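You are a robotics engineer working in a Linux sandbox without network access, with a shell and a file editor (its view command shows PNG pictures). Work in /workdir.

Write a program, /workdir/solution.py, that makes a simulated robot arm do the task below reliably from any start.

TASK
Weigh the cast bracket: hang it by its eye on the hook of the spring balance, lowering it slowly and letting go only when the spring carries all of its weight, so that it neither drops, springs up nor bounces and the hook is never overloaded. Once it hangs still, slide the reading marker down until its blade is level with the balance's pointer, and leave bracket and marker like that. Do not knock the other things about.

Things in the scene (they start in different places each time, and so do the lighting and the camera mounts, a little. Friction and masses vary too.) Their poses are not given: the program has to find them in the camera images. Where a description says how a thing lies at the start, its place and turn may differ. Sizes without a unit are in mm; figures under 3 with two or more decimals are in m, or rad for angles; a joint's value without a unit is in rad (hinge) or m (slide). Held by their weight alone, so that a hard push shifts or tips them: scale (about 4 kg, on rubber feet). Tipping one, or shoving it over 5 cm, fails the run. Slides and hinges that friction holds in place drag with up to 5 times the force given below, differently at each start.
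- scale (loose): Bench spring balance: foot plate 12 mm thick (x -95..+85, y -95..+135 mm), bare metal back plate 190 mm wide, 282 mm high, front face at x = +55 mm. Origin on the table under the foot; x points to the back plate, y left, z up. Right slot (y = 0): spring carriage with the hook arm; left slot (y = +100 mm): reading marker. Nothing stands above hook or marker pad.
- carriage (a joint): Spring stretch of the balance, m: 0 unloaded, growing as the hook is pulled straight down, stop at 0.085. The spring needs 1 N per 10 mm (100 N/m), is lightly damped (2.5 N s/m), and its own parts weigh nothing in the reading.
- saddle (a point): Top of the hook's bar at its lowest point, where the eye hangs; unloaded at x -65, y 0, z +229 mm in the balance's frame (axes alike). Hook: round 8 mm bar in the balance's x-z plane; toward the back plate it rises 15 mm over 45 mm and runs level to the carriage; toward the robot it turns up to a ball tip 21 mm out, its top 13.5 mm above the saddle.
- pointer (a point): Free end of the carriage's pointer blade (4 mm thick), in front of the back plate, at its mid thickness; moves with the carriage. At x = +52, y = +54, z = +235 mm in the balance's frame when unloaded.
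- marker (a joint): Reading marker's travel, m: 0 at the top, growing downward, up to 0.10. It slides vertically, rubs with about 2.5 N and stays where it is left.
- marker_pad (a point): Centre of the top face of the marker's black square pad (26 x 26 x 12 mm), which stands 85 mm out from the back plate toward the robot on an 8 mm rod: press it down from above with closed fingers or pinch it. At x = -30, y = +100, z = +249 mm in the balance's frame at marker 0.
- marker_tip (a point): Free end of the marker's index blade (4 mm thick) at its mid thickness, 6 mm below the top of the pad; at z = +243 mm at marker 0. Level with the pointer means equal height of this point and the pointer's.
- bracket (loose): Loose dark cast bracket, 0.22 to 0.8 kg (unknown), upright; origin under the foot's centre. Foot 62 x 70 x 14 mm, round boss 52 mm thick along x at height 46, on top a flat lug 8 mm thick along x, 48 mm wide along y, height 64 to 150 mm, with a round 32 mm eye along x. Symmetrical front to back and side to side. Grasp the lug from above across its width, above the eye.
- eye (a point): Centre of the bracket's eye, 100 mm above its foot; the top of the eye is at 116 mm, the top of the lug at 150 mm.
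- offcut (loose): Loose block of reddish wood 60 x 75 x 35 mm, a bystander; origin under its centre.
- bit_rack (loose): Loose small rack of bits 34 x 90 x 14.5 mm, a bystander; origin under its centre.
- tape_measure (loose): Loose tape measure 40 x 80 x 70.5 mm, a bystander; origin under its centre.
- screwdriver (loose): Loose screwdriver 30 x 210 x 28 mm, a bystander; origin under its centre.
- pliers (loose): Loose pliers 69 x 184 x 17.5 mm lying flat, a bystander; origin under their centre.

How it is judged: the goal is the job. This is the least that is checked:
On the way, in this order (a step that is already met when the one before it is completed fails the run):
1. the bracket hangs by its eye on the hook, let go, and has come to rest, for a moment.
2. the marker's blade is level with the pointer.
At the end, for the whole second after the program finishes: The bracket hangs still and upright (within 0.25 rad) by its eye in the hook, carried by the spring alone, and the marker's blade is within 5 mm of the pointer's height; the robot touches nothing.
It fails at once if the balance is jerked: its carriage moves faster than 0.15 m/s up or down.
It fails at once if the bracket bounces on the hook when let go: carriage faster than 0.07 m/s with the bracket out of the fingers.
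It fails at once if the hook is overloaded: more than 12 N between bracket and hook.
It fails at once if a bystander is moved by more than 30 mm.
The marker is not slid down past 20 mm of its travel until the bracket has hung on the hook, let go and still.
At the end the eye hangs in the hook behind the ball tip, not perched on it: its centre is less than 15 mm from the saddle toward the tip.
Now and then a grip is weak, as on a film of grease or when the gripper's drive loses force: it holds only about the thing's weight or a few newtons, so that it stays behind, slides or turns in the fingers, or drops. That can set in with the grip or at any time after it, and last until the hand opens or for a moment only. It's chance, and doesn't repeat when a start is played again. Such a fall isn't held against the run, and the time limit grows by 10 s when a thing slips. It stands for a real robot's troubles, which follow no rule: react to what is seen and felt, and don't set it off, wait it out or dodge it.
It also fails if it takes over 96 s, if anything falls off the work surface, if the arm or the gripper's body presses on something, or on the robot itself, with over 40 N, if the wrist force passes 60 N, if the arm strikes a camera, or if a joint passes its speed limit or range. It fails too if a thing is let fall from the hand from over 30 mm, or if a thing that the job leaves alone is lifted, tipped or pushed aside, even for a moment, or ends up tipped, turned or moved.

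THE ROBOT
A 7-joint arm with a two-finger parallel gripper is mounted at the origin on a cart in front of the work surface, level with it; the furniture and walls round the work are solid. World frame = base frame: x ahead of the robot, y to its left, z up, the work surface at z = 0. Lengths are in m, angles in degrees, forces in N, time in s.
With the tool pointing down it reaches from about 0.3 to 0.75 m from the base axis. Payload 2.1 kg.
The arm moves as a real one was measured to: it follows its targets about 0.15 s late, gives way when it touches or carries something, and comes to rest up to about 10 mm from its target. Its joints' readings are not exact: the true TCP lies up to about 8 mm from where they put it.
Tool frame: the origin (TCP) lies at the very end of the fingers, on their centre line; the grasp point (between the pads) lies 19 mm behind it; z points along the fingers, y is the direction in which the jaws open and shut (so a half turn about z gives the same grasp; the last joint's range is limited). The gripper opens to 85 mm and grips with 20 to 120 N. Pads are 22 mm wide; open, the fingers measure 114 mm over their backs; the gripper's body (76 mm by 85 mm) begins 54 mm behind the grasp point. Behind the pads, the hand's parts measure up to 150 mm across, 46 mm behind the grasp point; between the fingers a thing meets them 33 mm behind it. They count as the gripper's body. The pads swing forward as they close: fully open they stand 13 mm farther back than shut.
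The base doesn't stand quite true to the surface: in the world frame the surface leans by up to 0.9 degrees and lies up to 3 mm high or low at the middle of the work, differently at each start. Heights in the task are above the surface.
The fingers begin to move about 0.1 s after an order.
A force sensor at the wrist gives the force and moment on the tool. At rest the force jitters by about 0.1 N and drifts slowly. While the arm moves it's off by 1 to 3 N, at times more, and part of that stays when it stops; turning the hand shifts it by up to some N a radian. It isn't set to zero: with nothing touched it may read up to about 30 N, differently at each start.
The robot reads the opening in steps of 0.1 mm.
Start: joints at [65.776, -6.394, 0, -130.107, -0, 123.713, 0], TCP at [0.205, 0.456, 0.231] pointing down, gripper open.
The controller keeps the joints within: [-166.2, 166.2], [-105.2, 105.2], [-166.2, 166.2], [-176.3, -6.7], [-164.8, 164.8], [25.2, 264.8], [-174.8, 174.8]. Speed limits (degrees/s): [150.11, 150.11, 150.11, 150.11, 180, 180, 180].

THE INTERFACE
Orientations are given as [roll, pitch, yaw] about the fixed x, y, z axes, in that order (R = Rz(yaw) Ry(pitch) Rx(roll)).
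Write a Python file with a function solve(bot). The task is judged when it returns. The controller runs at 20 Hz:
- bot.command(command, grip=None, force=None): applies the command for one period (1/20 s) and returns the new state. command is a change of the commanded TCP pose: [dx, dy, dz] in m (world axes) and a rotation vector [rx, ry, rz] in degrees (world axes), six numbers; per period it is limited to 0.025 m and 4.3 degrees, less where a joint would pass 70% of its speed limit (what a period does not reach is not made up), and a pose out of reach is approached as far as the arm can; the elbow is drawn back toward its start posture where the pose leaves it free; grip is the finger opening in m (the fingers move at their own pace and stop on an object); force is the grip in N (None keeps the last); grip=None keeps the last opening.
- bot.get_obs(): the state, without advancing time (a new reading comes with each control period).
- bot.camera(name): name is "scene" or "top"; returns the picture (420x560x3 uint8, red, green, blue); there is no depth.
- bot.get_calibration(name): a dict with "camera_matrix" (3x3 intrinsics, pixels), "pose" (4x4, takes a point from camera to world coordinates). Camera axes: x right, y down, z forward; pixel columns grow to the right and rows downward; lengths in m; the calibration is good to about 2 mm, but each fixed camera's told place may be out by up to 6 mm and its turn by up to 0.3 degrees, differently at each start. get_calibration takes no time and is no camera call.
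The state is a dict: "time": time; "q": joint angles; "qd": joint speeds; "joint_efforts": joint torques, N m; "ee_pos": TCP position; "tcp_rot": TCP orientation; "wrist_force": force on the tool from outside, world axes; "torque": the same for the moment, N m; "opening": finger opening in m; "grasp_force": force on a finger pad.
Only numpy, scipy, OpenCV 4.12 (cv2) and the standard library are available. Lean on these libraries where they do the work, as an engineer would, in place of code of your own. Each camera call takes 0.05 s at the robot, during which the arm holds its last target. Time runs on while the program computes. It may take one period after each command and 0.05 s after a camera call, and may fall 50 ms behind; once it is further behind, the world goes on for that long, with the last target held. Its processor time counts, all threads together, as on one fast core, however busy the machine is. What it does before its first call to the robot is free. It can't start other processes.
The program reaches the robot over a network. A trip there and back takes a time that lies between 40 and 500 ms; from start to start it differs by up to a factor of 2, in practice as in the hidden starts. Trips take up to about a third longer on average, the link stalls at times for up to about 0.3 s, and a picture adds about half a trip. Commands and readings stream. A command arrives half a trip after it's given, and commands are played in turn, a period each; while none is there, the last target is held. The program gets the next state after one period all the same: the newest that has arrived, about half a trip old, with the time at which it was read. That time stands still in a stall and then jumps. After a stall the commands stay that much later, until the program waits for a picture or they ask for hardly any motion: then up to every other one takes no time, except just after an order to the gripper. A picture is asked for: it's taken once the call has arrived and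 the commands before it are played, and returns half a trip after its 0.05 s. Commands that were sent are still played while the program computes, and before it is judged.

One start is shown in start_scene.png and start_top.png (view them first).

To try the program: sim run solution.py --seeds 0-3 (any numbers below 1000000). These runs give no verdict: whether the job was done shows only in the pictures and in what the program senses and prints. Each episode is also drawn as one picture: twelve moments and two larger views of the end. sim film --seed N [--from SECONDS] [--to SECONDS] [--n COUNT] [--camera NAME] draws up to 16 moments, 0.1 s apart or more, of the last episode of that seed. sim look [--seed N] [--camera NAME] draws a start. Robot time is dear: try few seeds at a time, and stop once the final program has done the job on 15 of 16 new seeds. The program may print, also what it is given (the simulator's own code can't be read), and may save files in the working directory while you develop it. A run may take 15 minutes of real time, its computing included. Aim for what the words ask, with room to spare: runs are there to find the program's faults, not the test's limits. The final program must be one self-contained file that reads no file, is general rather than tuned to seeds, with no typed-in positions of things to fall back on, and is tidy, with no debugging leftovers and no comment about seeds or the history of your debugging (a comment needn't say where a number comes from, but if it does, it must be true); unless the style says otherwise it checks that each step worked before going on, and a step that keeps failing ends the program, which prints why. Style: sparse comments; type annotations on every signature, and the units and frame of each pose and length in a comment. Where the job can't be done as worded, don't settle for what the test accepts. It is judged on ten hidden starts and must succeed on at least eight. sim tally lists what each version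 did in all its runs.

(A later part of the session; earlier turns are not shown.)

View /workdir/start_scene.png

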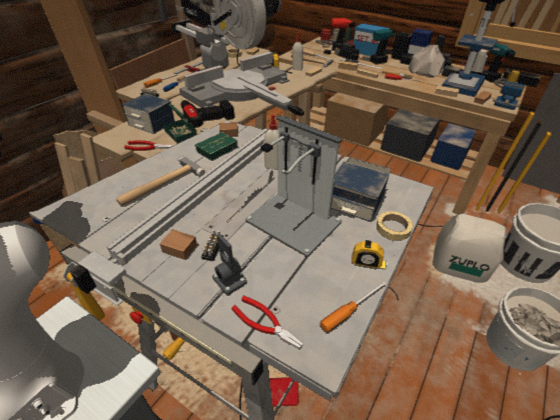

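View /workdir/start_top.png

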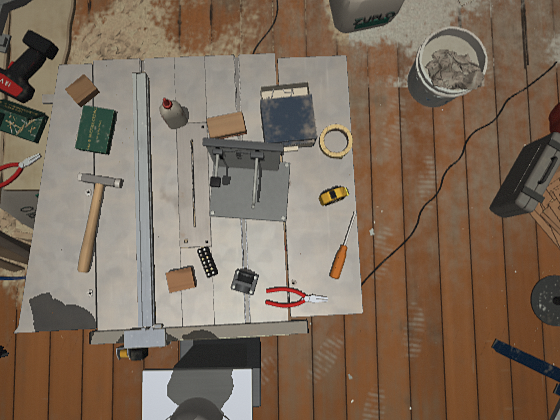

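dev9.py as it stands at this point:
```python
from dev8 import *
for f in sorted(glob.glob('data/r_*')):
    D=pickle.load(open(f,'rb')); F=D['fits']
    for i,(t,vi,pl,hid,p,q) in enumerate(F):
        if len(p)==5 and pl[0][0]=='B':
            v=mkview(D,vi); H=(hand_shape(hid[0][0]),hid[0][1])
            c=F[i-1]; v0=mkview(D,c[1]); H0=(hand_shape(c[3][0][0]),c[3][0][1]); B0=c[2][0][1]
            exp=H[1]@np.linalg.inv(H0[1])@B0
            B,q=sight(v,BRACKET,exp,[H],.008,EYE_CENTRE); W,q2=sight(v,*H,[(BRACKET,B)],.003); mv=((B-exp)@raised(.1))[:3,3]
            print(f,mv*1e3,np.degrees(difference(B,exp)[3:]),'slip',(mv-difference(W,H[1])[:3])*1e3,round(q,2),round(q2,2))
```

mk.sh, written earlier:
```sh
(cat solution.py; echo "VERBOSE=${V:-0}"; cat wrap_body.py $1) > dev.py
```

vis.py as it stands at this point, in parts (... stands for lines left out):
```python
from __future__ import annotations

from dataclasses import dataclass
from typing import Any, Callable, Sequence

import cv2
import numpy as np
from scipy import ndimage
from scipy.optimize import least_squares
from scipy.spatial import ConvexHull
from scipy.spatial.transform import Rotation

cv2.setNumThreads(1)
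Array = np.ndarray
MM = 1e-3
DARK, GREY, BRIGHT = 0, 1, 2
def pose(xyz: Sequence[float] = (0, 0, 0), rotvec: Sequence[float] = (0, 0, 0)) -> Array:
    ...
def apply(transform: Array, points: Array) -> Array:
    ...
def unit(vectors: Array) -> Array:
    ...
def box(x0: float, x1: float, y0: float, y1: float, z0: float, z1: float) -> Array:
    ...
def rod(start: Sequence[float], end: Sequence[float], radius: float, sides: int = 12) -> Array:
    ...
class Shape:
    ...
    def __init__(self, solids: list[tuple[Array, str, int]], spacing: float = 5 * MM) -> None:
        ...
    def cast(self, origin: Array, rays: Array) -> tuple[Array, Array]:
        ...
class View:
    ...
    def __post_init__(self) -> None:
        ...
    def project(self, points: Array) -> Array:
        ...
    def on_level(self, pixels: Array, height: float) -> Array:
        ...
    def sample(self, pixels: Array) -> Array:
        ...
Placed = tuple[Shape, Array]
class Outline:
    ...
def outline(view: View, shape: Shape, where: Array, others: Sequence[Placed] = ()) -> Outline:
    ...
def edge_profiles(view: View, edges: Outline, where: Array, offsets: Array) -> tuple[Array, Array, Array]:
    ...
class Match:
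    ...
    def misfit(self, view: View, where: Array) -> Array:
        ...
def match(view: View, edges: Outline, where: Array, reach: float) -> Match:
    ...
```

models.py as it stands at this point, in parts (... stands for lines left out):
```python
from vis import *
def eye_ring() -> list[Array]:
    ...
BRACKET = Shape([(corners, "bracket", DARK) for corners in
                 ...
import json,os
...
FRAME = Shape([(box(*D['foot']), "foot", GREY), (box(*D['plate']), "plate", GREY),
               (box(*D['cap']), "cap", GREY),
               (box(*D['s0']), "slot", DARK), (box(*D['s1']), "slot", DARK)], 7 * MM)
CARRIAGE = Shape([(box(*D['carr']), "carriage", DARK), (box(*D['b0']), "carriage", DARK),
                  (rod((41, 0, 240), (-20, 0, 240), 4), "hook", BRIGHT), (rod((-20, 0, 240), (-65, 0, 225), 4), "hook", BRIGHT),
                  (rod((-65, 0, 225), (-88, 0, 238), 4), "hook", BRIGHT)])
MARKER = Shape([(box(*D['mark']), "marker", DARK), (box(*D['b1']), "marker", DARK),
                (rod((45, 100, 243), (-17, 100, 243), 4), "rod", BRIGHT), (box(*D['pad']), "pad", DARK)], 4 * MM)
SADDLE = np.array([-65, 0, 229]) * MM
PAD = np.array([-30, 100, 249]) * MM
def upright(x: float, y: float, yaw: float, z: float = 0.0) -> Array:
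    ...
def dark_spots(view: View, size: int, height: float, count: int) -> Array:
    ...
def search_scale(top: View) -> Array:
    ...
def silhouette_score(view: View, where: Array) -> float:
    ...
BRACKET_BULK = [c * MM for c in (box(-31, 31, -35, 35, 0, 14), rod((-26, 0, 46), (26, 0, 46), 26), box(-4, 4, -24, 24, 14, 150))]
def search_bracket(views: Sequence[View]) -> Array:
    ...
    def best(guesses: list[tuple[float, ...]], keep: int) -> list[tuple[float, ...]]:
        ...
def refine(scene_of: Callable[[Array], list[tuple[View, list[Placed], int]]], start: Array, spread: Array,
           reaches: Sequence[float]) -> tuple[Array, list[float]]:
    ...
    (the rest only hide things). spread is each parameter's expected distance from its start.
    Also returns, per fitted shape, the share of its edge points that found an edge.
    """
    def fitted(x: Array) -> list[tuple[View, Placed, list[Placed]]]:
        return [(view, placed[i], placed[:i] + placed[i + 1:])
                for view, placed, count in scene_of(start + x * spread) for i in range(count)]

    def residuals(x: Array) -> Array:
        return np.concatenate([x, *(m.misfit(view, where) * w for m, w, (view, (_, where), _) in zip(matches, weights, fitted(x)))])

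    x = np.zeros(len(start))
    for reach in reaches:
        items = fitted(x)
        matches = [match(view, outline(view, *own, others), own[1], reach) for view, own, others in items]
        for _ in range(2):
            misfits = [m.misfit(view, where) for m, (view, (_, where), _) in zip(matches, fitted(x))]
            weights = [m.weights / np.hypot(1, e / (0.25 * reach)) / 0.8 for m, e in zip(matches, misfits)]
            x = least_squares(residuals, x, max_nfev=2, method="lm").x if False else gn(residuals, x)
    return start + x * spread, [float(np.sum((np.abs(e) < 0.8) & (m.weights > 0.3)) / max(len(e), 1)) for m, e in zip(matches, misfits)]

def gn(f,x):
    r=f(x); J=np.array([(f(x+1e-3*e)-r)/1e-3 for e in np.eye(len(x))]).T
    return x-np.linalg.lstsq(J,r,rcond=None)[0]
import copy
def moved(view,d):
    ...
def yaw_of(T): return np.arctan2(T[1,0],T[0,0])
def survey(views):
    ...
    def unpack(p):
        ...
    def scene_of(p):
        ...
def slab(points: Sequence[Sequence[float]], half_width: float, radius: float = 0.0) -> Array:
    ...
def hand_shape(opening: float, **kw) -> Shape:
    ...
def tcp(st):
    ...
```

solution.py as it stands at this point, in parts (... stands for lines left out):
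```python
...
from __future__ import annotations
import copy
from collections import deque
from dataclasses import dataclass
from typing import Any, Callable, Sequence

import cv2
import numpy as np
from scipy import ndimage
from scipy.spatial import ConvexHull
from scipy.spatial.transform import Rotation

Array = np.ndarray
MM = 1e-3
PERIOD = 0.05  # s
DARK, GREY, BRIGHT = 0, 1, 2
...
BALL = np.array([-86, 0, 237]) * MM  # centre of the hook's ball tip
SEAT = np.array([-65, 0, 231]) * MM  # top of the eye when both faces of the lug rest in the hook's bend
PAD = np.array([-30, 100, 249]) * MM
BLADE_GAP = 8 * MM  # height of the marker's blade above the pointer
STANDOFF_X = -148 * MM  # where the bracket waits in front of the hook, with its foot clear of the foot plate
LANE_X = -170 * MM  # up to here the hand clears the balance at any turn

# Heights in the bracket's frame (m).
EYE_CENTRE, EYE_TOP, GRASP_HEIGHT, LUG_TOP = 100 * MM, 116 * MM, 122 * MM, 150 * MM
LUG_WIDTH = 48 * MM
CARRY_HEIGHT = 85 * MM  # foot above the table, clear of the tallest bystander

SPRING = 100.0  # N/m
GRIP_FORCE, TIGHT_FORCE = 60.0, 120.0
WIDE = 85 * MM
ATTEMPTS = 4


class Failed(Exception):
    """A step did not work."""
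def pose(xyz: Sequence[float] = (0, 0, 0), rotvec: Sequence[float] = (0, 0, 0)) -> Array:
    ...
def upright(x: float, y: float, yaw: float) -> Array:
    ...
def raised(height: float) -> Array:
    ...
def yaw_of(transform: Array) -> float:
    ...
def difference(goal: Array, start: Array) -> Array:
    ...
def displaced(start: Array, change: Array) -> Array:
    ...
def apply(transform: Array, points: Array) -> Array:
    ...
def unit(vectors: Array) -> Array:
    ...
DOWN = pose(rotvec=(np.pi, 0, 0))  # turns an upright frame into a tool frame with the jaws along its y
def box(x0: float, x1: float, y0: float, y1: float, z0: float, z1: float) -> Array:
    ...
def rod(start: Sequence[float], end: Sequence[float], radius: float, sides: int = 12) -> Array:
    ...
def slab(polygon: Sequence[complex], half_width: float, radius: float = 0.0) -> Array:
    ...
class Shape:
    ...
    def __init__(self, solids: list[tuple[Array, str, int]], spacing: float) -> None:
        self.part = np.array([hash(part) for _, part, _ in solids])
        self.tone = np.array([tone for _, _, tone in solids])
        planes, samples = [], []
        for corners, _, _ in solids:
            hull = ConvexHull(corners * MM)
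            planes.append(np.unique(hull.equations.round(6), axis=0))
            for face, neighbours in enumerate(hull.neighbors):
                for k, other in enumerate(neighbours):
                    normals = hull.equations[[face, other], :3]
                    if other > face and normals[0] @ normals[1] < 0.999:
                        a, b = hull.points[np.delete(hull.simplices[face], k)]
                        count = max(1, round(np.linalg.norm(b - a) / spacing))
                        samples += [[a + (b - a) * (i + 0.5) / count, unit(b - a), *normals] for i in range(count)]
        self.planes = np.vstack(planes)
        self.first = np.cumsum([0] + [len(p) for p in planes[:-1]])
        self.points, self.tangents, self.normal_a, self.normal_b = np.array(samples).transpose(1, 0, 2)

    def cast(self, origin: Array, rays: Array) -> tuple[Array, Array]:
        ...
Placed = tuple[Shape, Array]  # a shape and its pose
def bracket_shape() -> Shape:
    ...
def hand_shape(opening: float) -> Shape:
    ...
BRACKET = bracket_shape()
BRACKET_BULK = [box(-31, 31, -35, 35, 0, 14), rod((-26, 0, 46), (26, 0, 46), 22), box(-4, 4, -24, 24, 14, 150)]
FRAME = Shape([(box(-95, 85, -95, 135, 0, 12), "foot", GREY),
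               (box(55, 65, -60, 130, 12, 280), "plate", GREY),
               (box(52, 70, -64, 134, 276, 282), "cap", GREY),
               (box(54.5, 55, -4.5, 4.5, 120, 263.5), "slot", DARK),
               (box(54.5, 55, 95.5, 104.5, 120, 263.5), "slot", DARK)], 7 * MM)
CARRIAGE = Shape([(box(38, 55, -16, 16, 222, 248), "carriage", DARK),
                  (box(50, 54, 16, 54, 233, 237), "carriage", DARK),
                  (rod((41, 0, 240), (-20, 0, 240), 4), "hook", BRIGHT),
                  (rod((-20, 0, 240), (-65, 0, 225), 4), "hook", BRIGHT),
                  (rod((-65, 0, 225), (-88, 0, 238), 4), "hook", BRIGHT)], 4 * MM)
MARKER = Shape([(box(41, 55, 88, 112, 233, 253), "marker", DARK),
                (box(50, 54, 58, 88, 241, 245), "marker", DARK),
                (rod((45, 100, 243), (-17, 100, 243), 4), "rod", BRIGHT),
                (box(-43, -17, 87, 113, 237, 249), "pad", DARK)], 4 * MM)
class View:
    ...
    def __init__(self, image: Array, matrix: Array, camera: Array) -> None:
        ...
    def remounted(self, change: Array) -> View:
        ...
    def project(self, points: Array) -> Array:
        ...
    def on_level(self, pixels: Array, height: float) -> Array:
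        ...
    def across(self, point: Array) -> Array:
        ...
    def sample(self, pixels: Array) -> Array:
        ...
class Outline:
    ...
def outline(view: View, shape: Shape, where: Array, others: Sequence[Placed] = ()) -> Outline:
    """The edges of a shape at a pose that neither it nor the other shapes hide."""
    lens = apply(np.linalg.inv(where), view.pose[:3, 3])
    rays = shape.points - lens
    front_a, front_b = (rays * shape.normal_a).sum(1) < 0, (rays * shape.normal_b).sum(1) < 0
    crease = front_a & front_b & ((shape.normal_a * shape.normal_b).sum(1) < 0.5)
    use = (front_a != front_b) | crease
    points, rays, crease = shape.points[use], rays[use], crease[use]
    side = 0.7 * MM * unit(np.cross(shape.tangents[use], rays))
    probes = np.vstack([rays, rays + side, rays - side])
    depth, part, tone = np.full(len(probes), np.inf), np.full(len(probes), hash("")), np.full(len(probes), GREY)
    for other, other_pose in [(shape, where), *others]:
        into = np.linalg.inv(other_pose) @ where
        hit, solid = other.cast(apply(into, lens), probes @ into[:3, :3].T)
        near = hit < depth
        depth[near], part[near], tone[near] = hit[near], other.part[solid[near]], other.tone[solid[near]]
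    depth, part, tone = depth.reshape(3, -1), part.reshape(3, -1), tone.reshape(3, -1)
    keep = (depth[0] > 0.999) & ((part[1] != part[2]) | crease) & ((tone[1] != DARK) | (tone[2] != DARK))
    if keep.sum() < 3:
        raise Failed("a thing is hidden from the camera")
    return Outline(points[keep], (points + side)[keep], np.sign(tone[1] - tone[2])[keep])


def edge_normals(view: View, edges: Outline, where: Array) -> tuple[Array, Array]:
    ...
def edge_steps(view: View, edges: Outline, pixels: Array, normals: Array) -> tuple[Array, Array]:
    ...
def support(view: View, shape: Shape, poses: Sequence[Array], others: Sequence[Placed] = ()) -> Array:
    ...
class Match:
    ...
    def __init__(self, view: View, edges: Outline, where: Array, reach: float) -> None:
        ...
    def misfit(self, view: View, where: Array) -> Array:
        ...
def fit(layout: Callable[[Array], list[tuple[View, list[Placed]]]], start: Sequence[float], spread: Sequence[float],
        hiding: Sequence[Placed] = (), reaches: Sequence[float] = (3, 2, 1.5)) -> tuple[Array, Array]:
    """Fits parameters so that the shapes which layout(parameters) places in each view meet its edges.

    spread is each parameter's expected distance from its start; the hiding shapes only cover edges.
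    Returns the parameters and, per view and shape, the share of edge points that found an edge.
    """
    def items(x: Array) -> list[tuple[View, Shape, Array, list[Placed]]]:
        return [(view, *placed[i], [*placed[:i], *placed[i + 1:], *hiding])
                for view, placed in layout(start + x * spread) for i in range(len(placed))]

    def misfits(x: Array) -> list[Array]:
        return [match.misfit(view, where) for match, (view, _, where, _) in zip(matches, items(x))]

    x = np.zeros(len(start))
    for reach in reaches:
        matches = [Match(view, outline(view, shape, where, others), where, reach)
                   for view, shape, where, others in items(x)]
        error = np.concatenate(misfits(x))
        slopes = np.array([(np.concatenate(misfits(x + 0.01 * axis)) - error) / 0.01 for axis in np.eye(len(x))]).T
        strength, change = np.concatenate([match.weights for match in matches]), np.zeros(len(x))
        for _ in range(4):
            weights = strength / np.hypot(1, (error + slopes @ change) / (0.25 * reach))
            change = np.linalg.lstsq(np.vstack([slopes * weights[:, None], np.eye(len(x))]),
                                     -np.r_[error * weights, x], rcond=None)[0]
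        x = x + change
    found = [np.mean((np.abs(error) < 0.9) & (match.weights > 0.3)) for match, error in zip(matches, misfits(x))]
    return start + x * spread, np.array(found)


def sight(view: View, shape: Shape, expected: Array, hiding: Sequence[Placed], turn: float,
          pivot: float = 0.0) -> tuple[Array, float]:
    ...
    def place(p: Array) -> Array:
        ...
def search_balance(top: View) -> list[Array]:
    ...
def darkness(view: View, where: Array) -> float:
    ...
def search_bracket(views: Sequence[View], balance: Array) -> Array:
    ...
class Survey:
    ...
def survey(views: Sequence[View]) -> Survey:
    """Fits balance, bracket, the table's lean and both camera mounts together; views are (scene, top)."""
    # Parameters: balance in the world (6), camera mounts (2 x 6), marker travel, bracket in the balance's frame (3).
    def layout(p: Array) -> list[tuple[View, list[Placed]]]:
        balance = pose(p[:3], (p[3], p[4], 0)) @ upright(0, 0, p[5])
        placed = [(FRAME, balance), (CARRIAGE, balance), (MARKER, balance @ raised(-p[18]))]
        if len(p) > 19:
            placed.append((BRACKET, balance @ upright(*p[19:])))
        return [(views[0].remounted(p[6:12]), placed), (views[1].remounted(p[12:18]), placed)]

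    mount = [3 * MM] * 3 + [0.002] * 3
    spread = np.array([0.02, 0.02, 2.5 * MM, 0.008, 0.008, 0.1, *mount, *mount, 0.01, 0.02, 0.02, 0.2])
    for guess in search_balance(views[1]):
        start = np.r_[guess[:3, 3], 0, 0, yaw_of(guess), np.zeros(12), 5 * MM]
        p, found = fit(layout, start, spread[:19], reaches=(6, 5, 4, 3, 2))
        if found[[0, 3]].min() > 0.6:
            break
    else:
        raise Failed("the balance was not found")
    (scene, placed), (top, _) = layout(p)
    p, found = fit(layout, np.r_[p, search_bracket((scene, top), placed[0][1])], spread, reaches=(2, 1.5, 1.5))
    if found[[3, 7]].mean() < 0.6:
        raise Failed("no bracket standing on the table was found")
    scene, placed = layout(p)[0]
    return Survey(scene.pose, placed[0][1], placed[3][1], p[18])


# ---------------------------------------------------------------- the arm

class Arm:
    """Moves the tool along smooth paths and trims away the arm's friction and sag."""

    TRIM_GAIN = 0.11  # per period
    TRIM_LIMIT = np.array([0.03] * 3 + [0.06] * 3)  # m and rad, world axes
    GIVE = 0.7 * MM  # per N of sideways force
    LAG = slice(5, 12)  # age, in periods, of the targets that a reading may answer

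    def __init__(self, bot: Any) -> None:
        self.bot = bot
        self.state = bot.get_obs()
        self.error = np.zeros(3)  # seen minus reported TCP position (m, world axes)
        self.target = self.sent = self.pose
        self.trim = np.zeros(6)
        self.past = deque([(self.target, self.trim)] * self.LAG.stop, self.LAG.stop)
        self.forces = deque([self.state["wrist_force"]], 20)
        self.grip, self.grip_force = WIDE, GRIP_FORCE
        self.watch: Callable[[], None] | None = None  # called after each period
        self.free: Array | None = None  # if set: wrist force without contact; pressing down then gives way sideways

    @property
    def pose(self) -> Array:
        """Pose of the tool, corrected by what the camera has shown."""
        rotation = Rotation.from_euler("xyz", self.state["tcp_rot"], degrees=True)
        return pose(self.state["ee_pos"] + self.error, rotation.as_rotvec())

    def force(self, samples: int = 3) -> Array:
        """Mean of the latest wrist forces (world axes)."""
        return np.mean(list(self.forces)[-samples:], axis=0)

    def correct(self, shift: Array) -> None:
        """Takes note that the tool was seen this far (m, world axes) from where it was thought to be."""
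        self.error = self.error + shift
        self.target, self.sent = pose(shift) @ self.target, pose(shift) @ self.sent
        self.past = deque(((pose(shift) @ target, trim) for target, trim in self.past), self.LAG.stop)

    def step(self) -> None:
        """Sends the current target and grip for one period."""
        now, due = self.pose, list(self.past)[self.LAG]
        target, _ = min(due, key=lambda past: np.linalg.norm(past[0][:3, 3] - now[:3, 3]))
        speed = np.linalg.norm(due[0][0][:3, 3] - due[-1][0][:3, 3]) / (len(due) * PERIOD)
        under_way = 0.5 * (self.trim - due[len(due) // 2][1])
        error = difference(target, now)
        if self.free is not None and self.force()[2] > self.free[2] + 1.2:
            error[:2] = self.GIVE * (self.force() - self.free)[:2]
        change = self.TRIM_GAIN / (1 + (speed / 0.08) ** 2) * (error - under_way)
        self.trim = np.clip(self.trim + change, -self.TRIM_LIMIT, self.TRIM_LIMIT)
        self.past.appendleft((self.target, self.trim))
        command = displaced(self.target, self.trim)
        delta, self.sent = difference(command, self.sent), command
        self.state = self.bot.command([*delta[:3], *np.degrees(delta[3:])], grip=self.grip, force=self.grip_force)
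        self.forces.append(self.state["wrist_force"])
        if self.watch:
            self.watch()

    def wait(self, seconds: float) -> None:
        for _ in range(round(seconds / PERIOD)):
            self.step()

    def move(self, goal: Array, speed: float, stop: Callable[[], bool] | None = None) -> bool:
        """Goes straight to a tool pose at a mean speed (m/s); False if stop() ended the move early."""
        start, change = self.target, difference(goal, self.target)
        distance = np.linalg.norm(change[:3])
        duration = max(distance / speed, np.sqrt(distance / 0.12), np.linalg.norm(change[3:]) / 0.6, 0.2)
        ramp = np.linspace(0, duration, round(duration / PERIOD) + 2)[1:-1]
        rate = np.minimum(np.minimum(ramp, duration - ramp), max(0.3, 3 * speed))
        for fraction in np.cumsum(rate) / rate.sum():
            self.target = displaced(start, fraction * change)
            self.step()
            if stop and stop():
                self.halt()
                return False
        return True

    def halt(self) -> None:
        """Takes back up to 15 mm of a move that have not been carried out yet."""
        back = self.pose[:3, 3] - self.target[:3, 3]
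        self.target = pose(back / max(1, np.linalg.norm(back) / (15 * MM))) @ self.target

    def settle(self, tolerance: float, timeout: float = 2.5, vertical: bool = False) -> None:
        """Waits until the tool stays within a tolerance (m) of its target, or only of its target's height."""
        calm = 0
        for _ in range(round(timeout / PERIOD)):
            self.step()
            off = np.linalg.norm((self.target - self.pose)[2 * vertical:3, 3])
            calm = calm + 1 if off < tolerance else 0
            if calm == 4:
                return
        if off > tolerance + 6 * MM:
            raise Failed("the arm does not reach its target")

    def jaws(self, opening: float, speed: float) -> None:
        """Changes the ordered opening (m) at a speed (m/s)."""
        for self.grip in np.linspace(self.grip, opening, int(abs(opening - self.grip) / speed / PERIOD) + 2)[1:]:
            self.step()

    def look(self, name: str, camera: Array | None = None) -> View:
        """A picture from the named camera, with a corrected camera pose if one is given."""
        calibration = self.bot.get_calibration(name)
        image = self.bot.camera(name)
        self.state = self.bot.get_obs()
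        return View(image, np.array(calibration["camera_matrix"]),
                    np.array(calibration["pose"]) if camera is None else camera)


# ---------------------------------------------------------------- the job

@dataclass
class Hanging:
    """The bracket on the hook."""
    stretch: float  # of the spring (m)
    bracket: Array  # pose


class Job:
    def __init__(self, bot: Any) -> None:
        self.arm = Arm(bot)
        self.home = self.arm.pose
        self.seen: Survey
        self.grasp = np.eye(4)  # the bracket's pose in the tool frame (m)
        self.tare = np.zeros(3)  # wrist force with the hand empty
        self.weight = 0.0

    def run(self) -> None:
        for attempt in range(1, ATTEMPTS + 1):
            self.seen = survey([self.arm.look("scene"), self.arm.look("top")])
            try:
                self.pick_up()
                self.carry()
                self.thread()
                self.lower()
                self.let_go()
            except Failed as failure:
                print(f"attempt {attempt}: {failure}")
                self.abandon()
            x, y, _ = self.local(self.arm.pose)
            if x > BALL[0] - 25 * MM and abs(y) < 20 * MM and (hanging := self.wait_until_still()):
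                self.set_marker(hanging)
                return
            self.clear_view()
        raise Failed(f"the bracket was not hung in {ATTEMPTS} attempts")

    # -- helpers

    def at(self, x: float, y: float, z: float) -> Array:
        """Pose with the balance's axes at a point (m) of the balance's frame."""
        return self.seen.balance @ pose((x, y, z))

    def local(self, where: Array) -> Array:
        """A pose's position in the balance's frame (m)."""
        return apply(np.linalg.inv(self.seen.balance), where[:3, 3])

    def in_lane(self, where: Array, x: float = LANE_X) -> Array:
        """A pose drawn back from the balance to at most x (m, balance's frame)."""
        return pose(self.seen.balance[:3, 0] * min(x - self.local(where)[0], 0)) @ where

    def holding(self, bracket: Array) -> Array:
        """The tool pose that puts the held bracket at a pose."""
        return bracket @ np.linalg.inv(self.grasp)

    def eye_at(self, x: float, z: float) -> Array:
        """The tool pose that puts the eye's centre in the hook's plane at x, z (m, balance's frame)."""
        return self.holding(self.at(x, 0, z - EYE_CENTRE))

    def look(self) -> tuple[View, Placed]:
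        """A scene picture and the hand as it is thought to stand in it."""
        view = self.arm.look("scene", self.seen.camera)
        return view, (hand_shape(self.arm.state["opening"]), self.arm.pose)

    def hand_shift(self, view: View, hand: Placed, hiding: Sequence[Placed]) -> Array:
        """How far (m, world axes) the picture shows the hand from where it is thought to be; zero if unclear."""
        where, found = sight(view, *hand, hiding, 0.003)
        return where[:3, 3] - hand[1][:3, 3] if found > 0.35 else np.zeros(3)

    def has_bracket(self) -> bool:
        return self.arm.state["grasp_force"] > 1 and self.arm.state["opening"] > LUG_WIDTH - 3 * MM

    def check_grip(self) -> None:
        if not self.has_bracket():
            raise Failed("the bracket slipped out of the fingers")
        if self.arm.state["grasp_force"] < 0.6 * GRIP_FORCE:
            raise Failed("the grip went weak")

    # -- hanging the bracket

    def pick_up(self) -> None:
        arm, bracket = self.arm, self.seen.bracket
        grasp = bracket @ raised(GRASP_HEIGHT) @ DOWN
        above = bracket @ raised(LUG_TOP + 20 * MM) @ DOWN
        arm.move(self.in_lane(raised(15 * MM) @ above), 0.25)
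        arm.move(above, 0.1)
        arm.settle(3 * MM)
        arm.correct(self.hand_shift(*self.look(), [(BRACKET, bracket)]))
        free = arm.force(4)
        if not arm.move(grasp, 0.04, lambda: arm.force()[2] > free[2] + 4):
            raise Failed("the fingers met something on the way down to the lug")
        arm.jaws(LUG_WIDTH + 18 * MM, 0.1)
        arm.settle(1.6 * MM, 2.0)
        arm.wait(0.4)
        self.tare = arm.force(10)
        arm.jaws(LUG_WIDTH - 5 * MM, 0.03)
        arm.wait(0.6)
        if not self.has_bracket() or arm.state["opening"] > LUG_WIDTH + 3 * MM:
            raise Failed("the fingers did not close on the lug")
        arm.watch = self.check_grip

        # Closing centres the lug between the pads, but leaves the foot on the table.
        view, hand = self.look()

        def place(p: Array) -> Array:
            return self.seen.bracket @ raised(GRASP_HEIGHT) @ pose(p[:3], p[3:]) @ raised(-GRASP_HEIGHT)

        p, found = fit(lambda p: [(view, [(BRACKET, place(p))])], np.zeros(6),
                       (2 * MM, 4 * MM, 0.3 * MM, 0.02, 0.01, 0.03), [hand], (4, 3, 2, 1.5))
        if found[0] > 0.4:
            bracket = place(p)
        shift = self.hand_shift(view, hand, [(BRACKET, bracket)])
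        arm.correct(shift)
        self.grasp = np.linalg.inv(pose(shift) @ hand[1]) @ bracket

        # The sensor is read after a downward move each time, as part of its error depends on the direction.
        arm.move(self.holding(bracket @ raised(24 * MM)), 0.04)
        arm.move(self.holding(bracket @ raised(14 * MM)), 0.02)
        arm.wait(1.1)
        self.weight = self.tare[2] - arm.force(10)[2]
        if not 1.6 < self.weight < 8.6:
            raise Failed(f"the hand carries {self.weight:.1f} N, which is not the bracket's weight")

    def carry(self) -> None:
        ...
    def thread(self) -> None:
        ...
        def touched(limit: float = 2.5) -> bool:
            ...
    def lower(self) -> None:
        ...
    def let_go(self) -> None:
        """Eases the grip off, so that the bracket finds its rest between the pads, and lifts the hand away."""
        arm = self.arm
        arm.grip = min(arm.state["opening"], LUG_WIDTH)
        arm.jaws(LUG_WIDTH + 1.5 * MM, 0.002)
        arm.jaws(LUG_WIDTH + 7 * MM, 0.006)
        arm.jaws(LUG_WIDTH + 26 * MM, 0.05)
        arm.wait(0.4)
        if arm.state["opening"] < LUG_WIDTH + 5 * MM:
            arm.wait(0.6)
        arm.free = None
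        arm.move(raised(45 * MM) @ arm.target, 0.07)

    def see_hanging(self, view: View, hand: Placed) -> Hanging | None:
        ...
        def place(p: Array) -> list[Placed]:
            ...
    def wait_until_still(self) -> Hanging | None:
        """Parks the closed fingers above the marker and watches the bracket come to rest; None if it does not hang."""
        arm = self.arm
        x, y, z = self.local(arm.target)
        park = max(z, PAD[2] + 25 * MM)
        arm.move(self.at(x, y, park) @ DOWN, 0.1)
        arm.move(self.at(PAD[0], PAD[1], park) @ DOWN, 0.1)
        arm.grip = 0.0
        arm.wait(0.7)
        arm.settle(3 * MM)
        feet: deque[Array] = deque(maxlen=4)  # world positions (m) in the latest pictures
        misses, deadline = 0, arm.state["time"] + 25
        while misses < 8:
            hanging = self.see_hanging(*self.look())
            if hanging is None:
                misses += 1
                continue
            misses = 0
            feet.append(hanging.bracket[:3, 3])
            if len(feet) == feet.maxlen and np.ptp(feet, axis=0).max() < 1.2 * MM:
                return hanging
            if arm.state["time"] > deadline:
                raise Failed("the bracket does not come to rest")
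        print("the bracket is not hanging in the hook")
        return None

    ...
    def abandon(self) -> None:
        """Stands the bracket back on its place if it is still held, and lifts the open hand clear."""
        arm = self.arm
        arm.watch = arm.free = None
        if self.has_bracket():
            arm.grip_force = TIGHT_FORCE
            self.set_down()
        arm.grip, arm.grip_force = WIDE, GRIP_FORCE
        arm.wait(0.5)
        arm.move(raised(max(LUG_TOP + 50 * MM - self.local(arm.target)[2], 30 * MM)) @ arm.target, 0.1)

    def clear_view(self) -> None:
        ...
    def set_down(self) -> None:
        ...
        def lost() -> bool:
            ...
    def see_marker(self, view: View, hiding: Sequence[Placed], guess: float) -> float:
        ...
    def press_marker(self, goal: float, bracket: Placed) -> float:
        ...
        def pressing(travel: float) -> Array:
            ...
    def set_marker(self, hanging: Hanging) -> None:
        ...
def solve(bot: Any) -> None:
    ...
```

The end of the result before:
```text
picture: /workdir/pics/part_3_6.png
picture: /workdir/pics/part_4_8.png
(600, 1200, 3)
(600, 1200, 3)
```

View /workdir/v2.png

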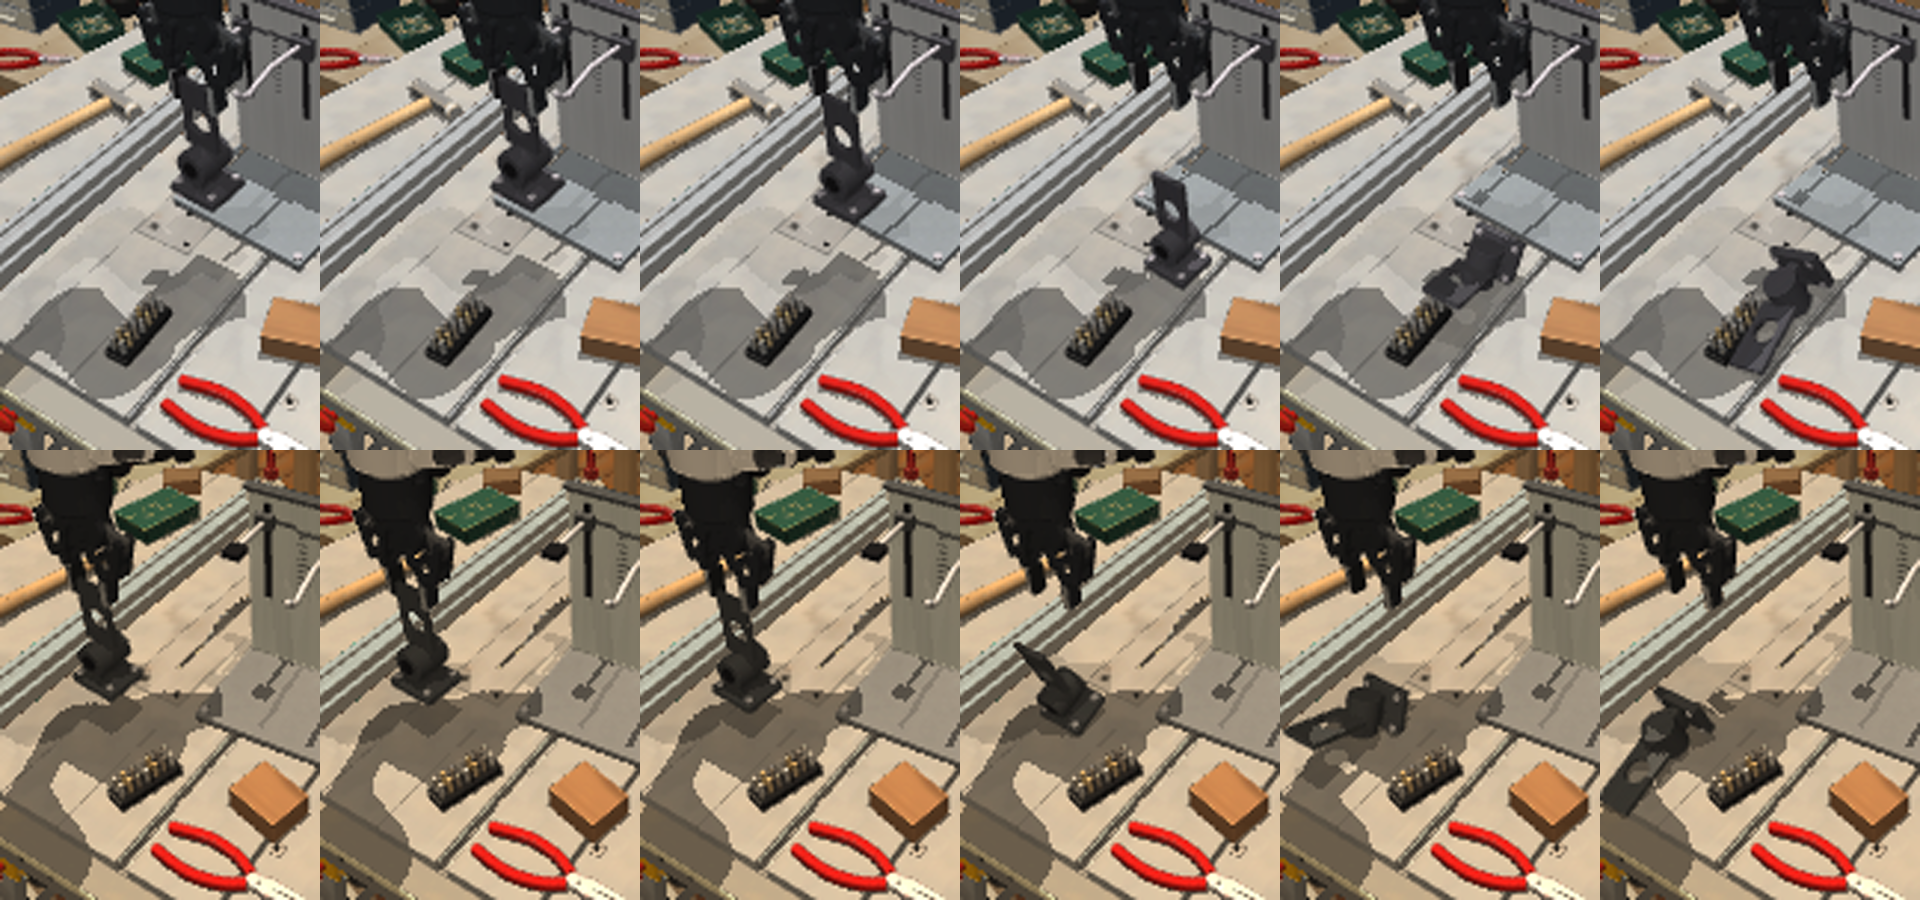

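```bash
cd /workdir; python3 - <<'E'
s=open('solution.py').read()
def rep(a,b,n=1):
    global s
    assert s.count(a)==n,(s.count(a),a); s=s.replace(a,b)
rep("60.0, 120.0","60.0, 100.0")
rep('''        self.forces = deque([self.state["wrist_force"]], 20)
''','''        self.readings = deque([self.state], 10)
''')
rep('''np.mean(list(self.forces)[-samples:], axis=0)''','''np.mean([state["wrist_force"] for state in self.readings][-samples:], axis=0)''')
rep('''        self.forces.append(self.state["wrist_force"])
''','''        if self.state["time"] > self.readings[-1]["time"]:
            self.readings.append(self.state)
''')
a=s.index("    def has_bracket"); b=s.index("    # -- hanging the bracket")
s=s[:a]+'''    def has_bracket(self) -> bool:
        """False only once the pads have felt nothing for a while and the wrist carries nothing."""
        pinched = any(state["grasp_force"] > 0.5 for state in self.arm.readings)
        return pinched or self.arm.force(6)[2] < self.tare[2] - 1.5

    def check_grip(self) -> None:
        if self.arm.state["grasp_force"] < 0.6 * GRIP_FORCE:
            raise Failed("the grip went weak")

'''+s[b:]
rep('''        if not self.has_bracket() or arm.state["opening"] > LUG_WIDTH + 3 * MM:
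''','''        if abs(arm.state["opening"] - LUG_WIDTH) > 3 * MM:
''')
rep('''        arm.wait(0.6)
        if abs(''','''        arm.wait(0.7)
        if abs(''')
rep('''        if self.has_bracket():
            arm.grip_force = TIGHT_FORCE
            self.set_down()
''','''        if arm.grip < LUG_WIDTH:
            arm.grip_force = TIGHT_FORCE
            arm.wait(0.3)
            self.set_down()
''')
rep('''        arm.move(raised(max(LUG_TOP + 50 * MM''','''        arm.move(raised(max(LUG_TOP + 50 * MM''')
open('solution.py','w').write(s)
E
run(){ (echo "PHASE='$1';DELAY=$2;STEPS=$3;GAP=$4"; cat fault.py) > f_.py; sh mk.sh f_.py; sim run dev.py --seeds $5; }
run carry 0.3 1 0.0486 8; python3 show.py data/r_4524346.pkl 9 24 >/dev/null
```

View /workdir/v0.png

```text
seed 8: ran (73.7 s, 3.2 s of it while the program computed)
  peaks (forces smoothed over 0.04 s; joint_speed as a share of its limit): {'wrist_N': 14.12, 'joint_speed': 0.25}
  printed:
    W 7.10 grasp [  0.43  -3.09 122.08] [ 0.47  0.06 -0.06] err [-0.21 -0.57 -0.77]
    FAULT at 15.2333 [-89.03 231.59 135.9 ]
    attempt 1: the grip went weak
    W 6.84 grasp [ -0.27  -2.72 122.63] [ 0.4   0.1  -0.01] err [-0.05 -0.51 -0.59]
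    grasp [ 0.51  0.23 -0.09] err [0.28 1.35 1.01]
    loaded-tare -6.91
    eye top [-64.62   0.82 165.05] F [-0.35 -0.2   6.87] Fz-tare -0.04
    release dF 0.08
    stretch 66.5, at release 66.0
    done: the bracket weighs 6.64 N; marker +0.1 mm below the pointer
    Q {'H': 0.69, 'B': 0.83, 'C': 0.94, 'M': 0.62} M [0.7, 67.4, 73.7, 74.4] hang [array([ 66.37,  -1.16,  -0.28,  -0.19,  -8.99, -29.92,  -5.4 ])] n 5
    [(0.0, 'run'), (0.6, 'pick_up'), (14.9, 'carry'), (15.6, 'abandon'), (21.4, 'clear_view'), (25.3, 'pick_up'), (37.2, 'carry'), (41.6, 'thread'), (46.2, 'lower'), (52.6, 'let_go'), (56.4, 'wait_until_still'), (60.9, 'set_marker')] 72.1833
    data/r_4524346.pkl
seed 8 drawn, picture: /workdir/pics/film_25_8.png
1 run
```

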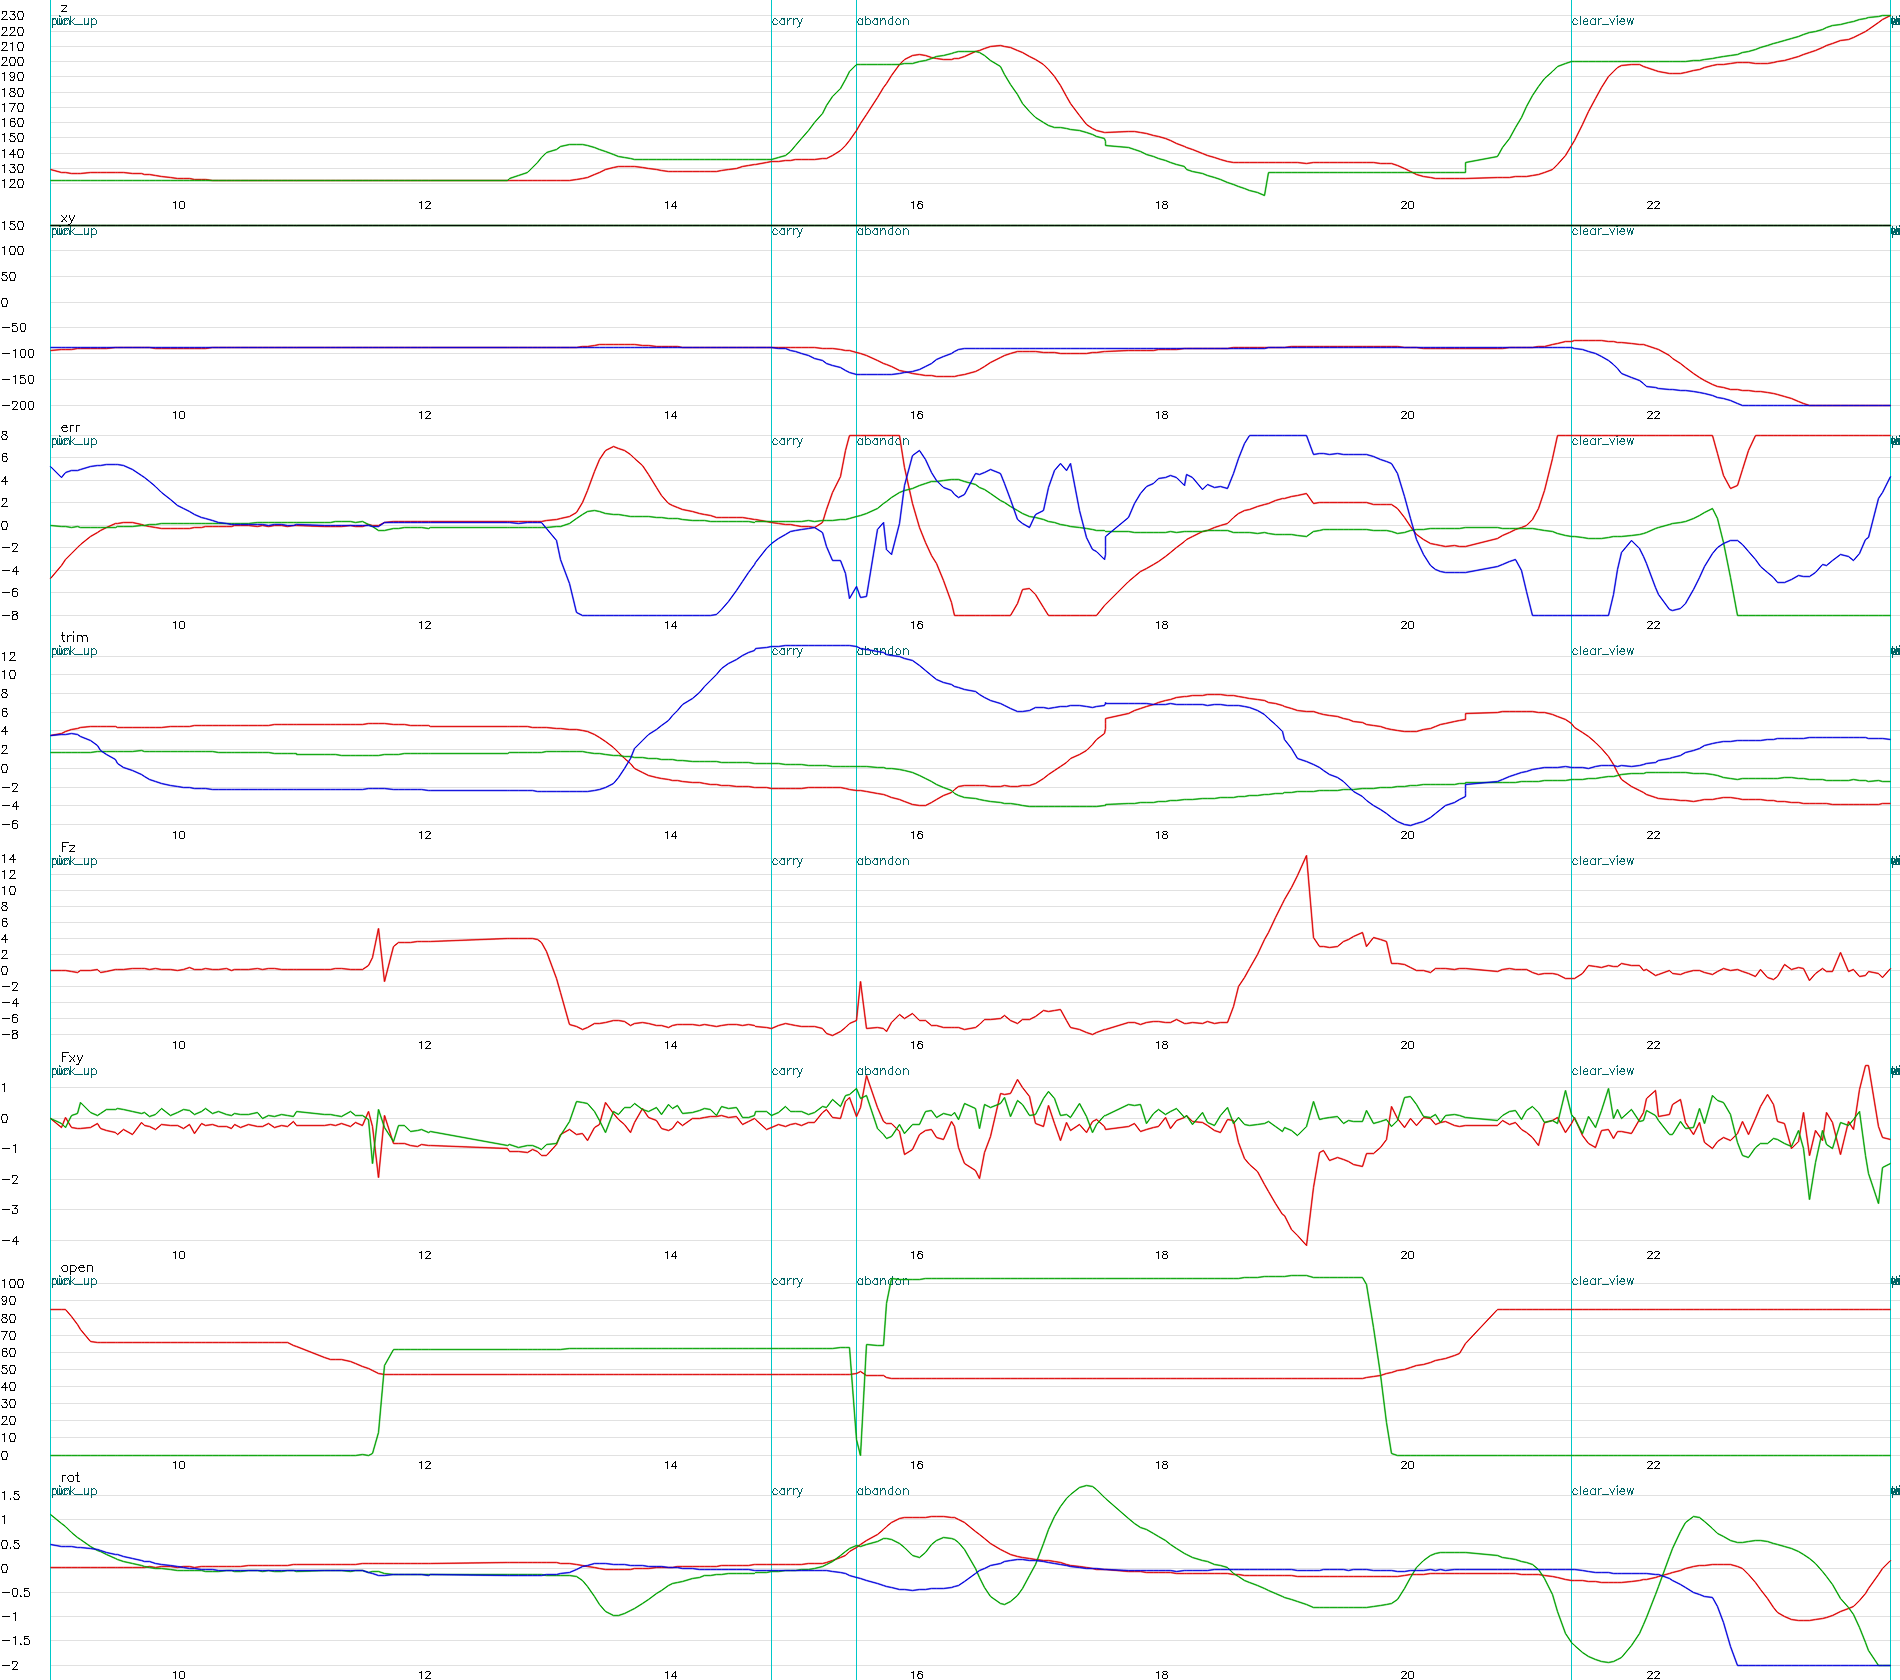

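```bash
cd /workdir; python3 - <<'E'
s=open('solution.py').read()
def rep(a,b,n=1):
    global s
    assert s.count(a)==n,(s.count(a),a); s=s.replace(a,b)
rep("from scipy.spatial import ConvexHull","from scipy.optimize import least_squares\nfrom scipy.spatial import ConvexHull")
rep("np.array([hash(part) for _, part, _ in solids])","np.array([part for _, part, _ in solids])")
rep('''    depth, part, tone = np.full(len(probes), np.inf), np.full(len(probes), hash("")), np.full(len(probes), GREY)''','''    depth, part, tone = np.full(len(probes), np.inf), np.full(len(probes), "", object), np.full(len(probes), GREY)''')
a=s.index("    x = np.zeros(len(start))\n"); b=s.index("    found = [np.mean(")
s=s[:a]+'''    def residuals(x: Array) -> Array:
        error, scale = np.concatenate(misfits(x)), 0.25 * reach
        cauchy = np.sign(error) * scale * np.sqrt(np.log1p((error / scale) ** 2))
        return np.r_[cauchy * np.concatenate([match.weights for match in matches]), x]

    x = np.zeros(len(start))
    for reach in reaches:
        matches = [Match(view, outline(view, shape, where, others), where, reach)
                   for view, shape, where, others in items(x)]
        x = least_squares(residuals, x, method="dogbox", max_nfev=5, ftol=1e-3).x
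'''+s[b:]
rep('''    def wait(self, seconds: float) -> None:
        for _ in range(round(seconds / PERIOD)):
            self.step()
''','''    def wait(self, seconds: float, until: Callable[[], bool] | None = None) -> None:
        for _ in range(round(seconds / PERIOD)):
            self.step()
            if until and until():
                return
''')
rep('''        arm.wait(0.7)
        if abs(''','''        arm.wait(1.5, lambda: arm.state["grasp_force"] > 0.6 * GRIP_FORCE)
        arm.wait(0.15)
        if abs(''')
rep('''        arm.wait(0.4)
        if arm.state["opening"] < LUG_WIDTH + 5 * MM:
            arm.wait(0.6)
        arm.free = None''','''        arm.wait(2, lambda: arm.state["opening"] > LUG_WIDTH + 20 * MM)
        if arm.state["opening"] < LUG_WIDTH + 10 * MM:
            raise Failed("the fingers did not open")
        arm.free = None''')
rep('''        arm.move(self.in_lane(raised(15 * MM) @ above), 0.25)''','''        self.grasp = np.linalg.inv(grasp) @ bracket
        arm.move(self.in_lane(raised(15 * MM) @ above), 0.25)''')
open('solution.py','w').write(s)
E
export OMP_NUM_THREADS=1; python3 dev7.py | head -36; python3 dev9.py; python3 - <<'E'
import pickle,numpy as np
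D=pickle.load(open('data/r_4524346.pkl','rb')); t=np.array([l['time'] for l in D['steps']]); i=np.nonzero(np.diff(t)>.25)[0]; print([(round(t[k],1),round(t[k+1]-t[k],2)) for k in i],t[0])
print([(round(l['time'],1),np.round((l['pose']-l['target'])[:3,3]*1e3).tolist()) for l in D['steps'][60:150:6]])
E
```

```text
    [0.84 0.9  0.81 0.91 0.82 0.88]
    [0.87 0.86 0.87 0.92 0.91 0.86 0.88 0.99]
1.11 [678.07 -60.11  -1.21] [ 449.37 -159.02    2.07] 22.87025030692473 6.7903107398681755
    [0.8  0.64 0.7  0.9  0.65 0.76]
    [0.83 0.57 0.73 0.87 0.94 0.61 0.74 0.74]
1.12 [ 686.13 -130.16    4.2 ] [ 515.32 -306.5     3.86] 12.838788641668362 -0.6911050498662266
    [0.78 0.69 0.73 0.9  0.87 0.71]
    [0.82 0.69 0.74 0.93 0.92 0.81 0.72 0.96]
1.09 [ 643.12 -170.56   -2.91] [418.83  49.66  -5.63] -8.261864664998466 1.7451177701127099
    [0.76 0.81 0.51 0.93 0.41 0.61]
    [0.88 0.77 0.58 0.96 0.94 0.42 0.59 0.97]
1.13 [ 691.9  -136.97   -0.7 ] [529.82 -51.65   0.06] -41.17452733218797 9.03263628752628
    [0.88 0.85 0.59 0.94 0.57 0.53]
    [0.89 0.78 0.6  0.86 0.96 0.52 0.58 1.  ]
1.06 [ 651.16 -113.56    0.3 ] [ 487.9  -204.91   -1.38] -10.643952956227558 5.101568324998742
    [0.79 0.63 0.66 0.88 0.48 0.63]
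    [0.8  0.58 0.64 0.88 0.9  0.47 0.64 0.82]
1.09 [ 656.81 -214.31    0.03] [ 440.34 -135.21    0.73] -22.52589438308163 5.0458475942615815
    [0.85 0.87 0.68 0.95 0.59 0.78]
    [0.88 0.88 0.68 0.94 0.96 0.58 0.74 1.  ]
1.09 [ 614.05 -203.31    0.02] [499.82  17.07  -0.4 ] -1.9145384068594211 0.3550230220748268
    [0.88 0.91 0.81 0.93 0.81 0.91]
    [0.88 0.91 0.84 0.9  0.94 0.84 0.91 0.95]
1.07 [ 648.91 -249.27    0.08] [514.47 -55.49   0.94] -7.136087747460119 6.982694069735023
    [0.79 0.58 0.62 0.89 0.55 0.63]
    [0.83 0.53 0.65 0.91 0.94 0.58 0.66 1.  ]
1.12 [660.78 -50.67   2.84] [ 510.38 -211.8    -0.65] 37.54007712358268 2.8442385463290423
    [0.79 0.83 0.84 0.93 0.76 0.87]
    [0.86 0.79 0.82 0.94 0.94 0.73 0.87 1.  ]
1.1 [664.5  -98.45   3.66] [485.98 -84.33   5.85] -6.287482573131876 8.47596561903087
    [0.83 0.77 0.72 0.93 0.56 0.73]
    [0.89 0.69 0.74 0.94 0.95 0.6  0.73 0.95]
1.12 [ 658.52 -183.99    1.79] [ 465.87 -297.21    2.81] -0.30318091383947016 6.512544187188537
    [0.8  0.77 0.7  0.94 0.7  0.77]
    [0.8  0.72 0.76 0.94 0.95 0.63 0.74 0.99]
1.08 [ 692.29 -165.29    1.19] [ 461.37 -240.88    4.36] -17.01075093922415 6.652737134381951
data/r_4462170.pkl [-0.54  1.92  1.17] [-0.01 -0.18  0.06] slip [ 3.02  6.54 10.15] 0.72 0.64
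data/r_4462170.pkl [-3.26  4.04 -0.05] [ 0.08 -0.16  0.07] slip [ 4.46 12.67 18.23] 0.67 0.64
data/r_4485120.pkl [-0.27 -0.05 -0.34] [ 0.14 -0.18  0.07] slip [-0.1   0.46  0.38] 0.82 0.66
data/r_4515096.pkl [1.17 1.33 2.4 ] [ 0.17 -0.22  0.03] slip [1.37 2.17 3.37] 0.75 0.63
[(np.float64(7.1), np.float64(0.6)), (np.float64(12.1), np.float64(0.62)), (np.float64(20.5), np.float64(0.27)), (np.float64(24.5), np.float64(1.87)), (np.float64(30.0), np.float64(0.42)), (np.float64(34.7), np.float64(0.41)), (np.float64(40.7), np.float64(0.58)), (np.float64(59.2), np.float64(2.23)), (np.float64(67.8), np.float64(0.37)), (np.float64(69.5), np.float64(0.36))] 1.7417
[(4.7, [-46.0, -4.0, 14.0]), (5.0, [-4.0, 0.0, 0.0]), (5.3, [2.0, -1.0, -2.0]), (5.6, [3.0, -1.0, -2.0]), (5.9, [3.0, -1.0, -1.0]), (6.2, [3.0, -0.0, -1.0]), (6.5, [3.0, 0.0, -1.0]), (6.8, [3.0, 0.0, -1.0]), (7.7, [2.0, 0.0, -1.0]), (8.0, [2.0, 0.0, 9.0]), (8.3, [-2.0, 0.0, 21.0]), (8.6, [-9.0, -0.0, 22.0]), (8.9, [-7.0, -1.0, 14.0]), (9.2, [-2.0, -0.0, 5.0]), (9.5, [-0.0, -0.0, 5.0])]
Traceback (most recent call last):
  File "/workdir/dev9.py", line 7, in <module>
    c=F[i-1]; v0=mkview(D,c[1]); H0=(hand_shape(c[3][0][0]),c[3][0][1]); B0=c[2][0][1]
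                                     ~~~~~~~~~~^^^^^^^^^^^^
  File "/workdir/solution.py", line 156, in hand_shape
    gap = opening / MM / 2
          ~~~~~~~~^~~~
TypeError: unsupported operand type(s) for /: 'str' and 'float'
```

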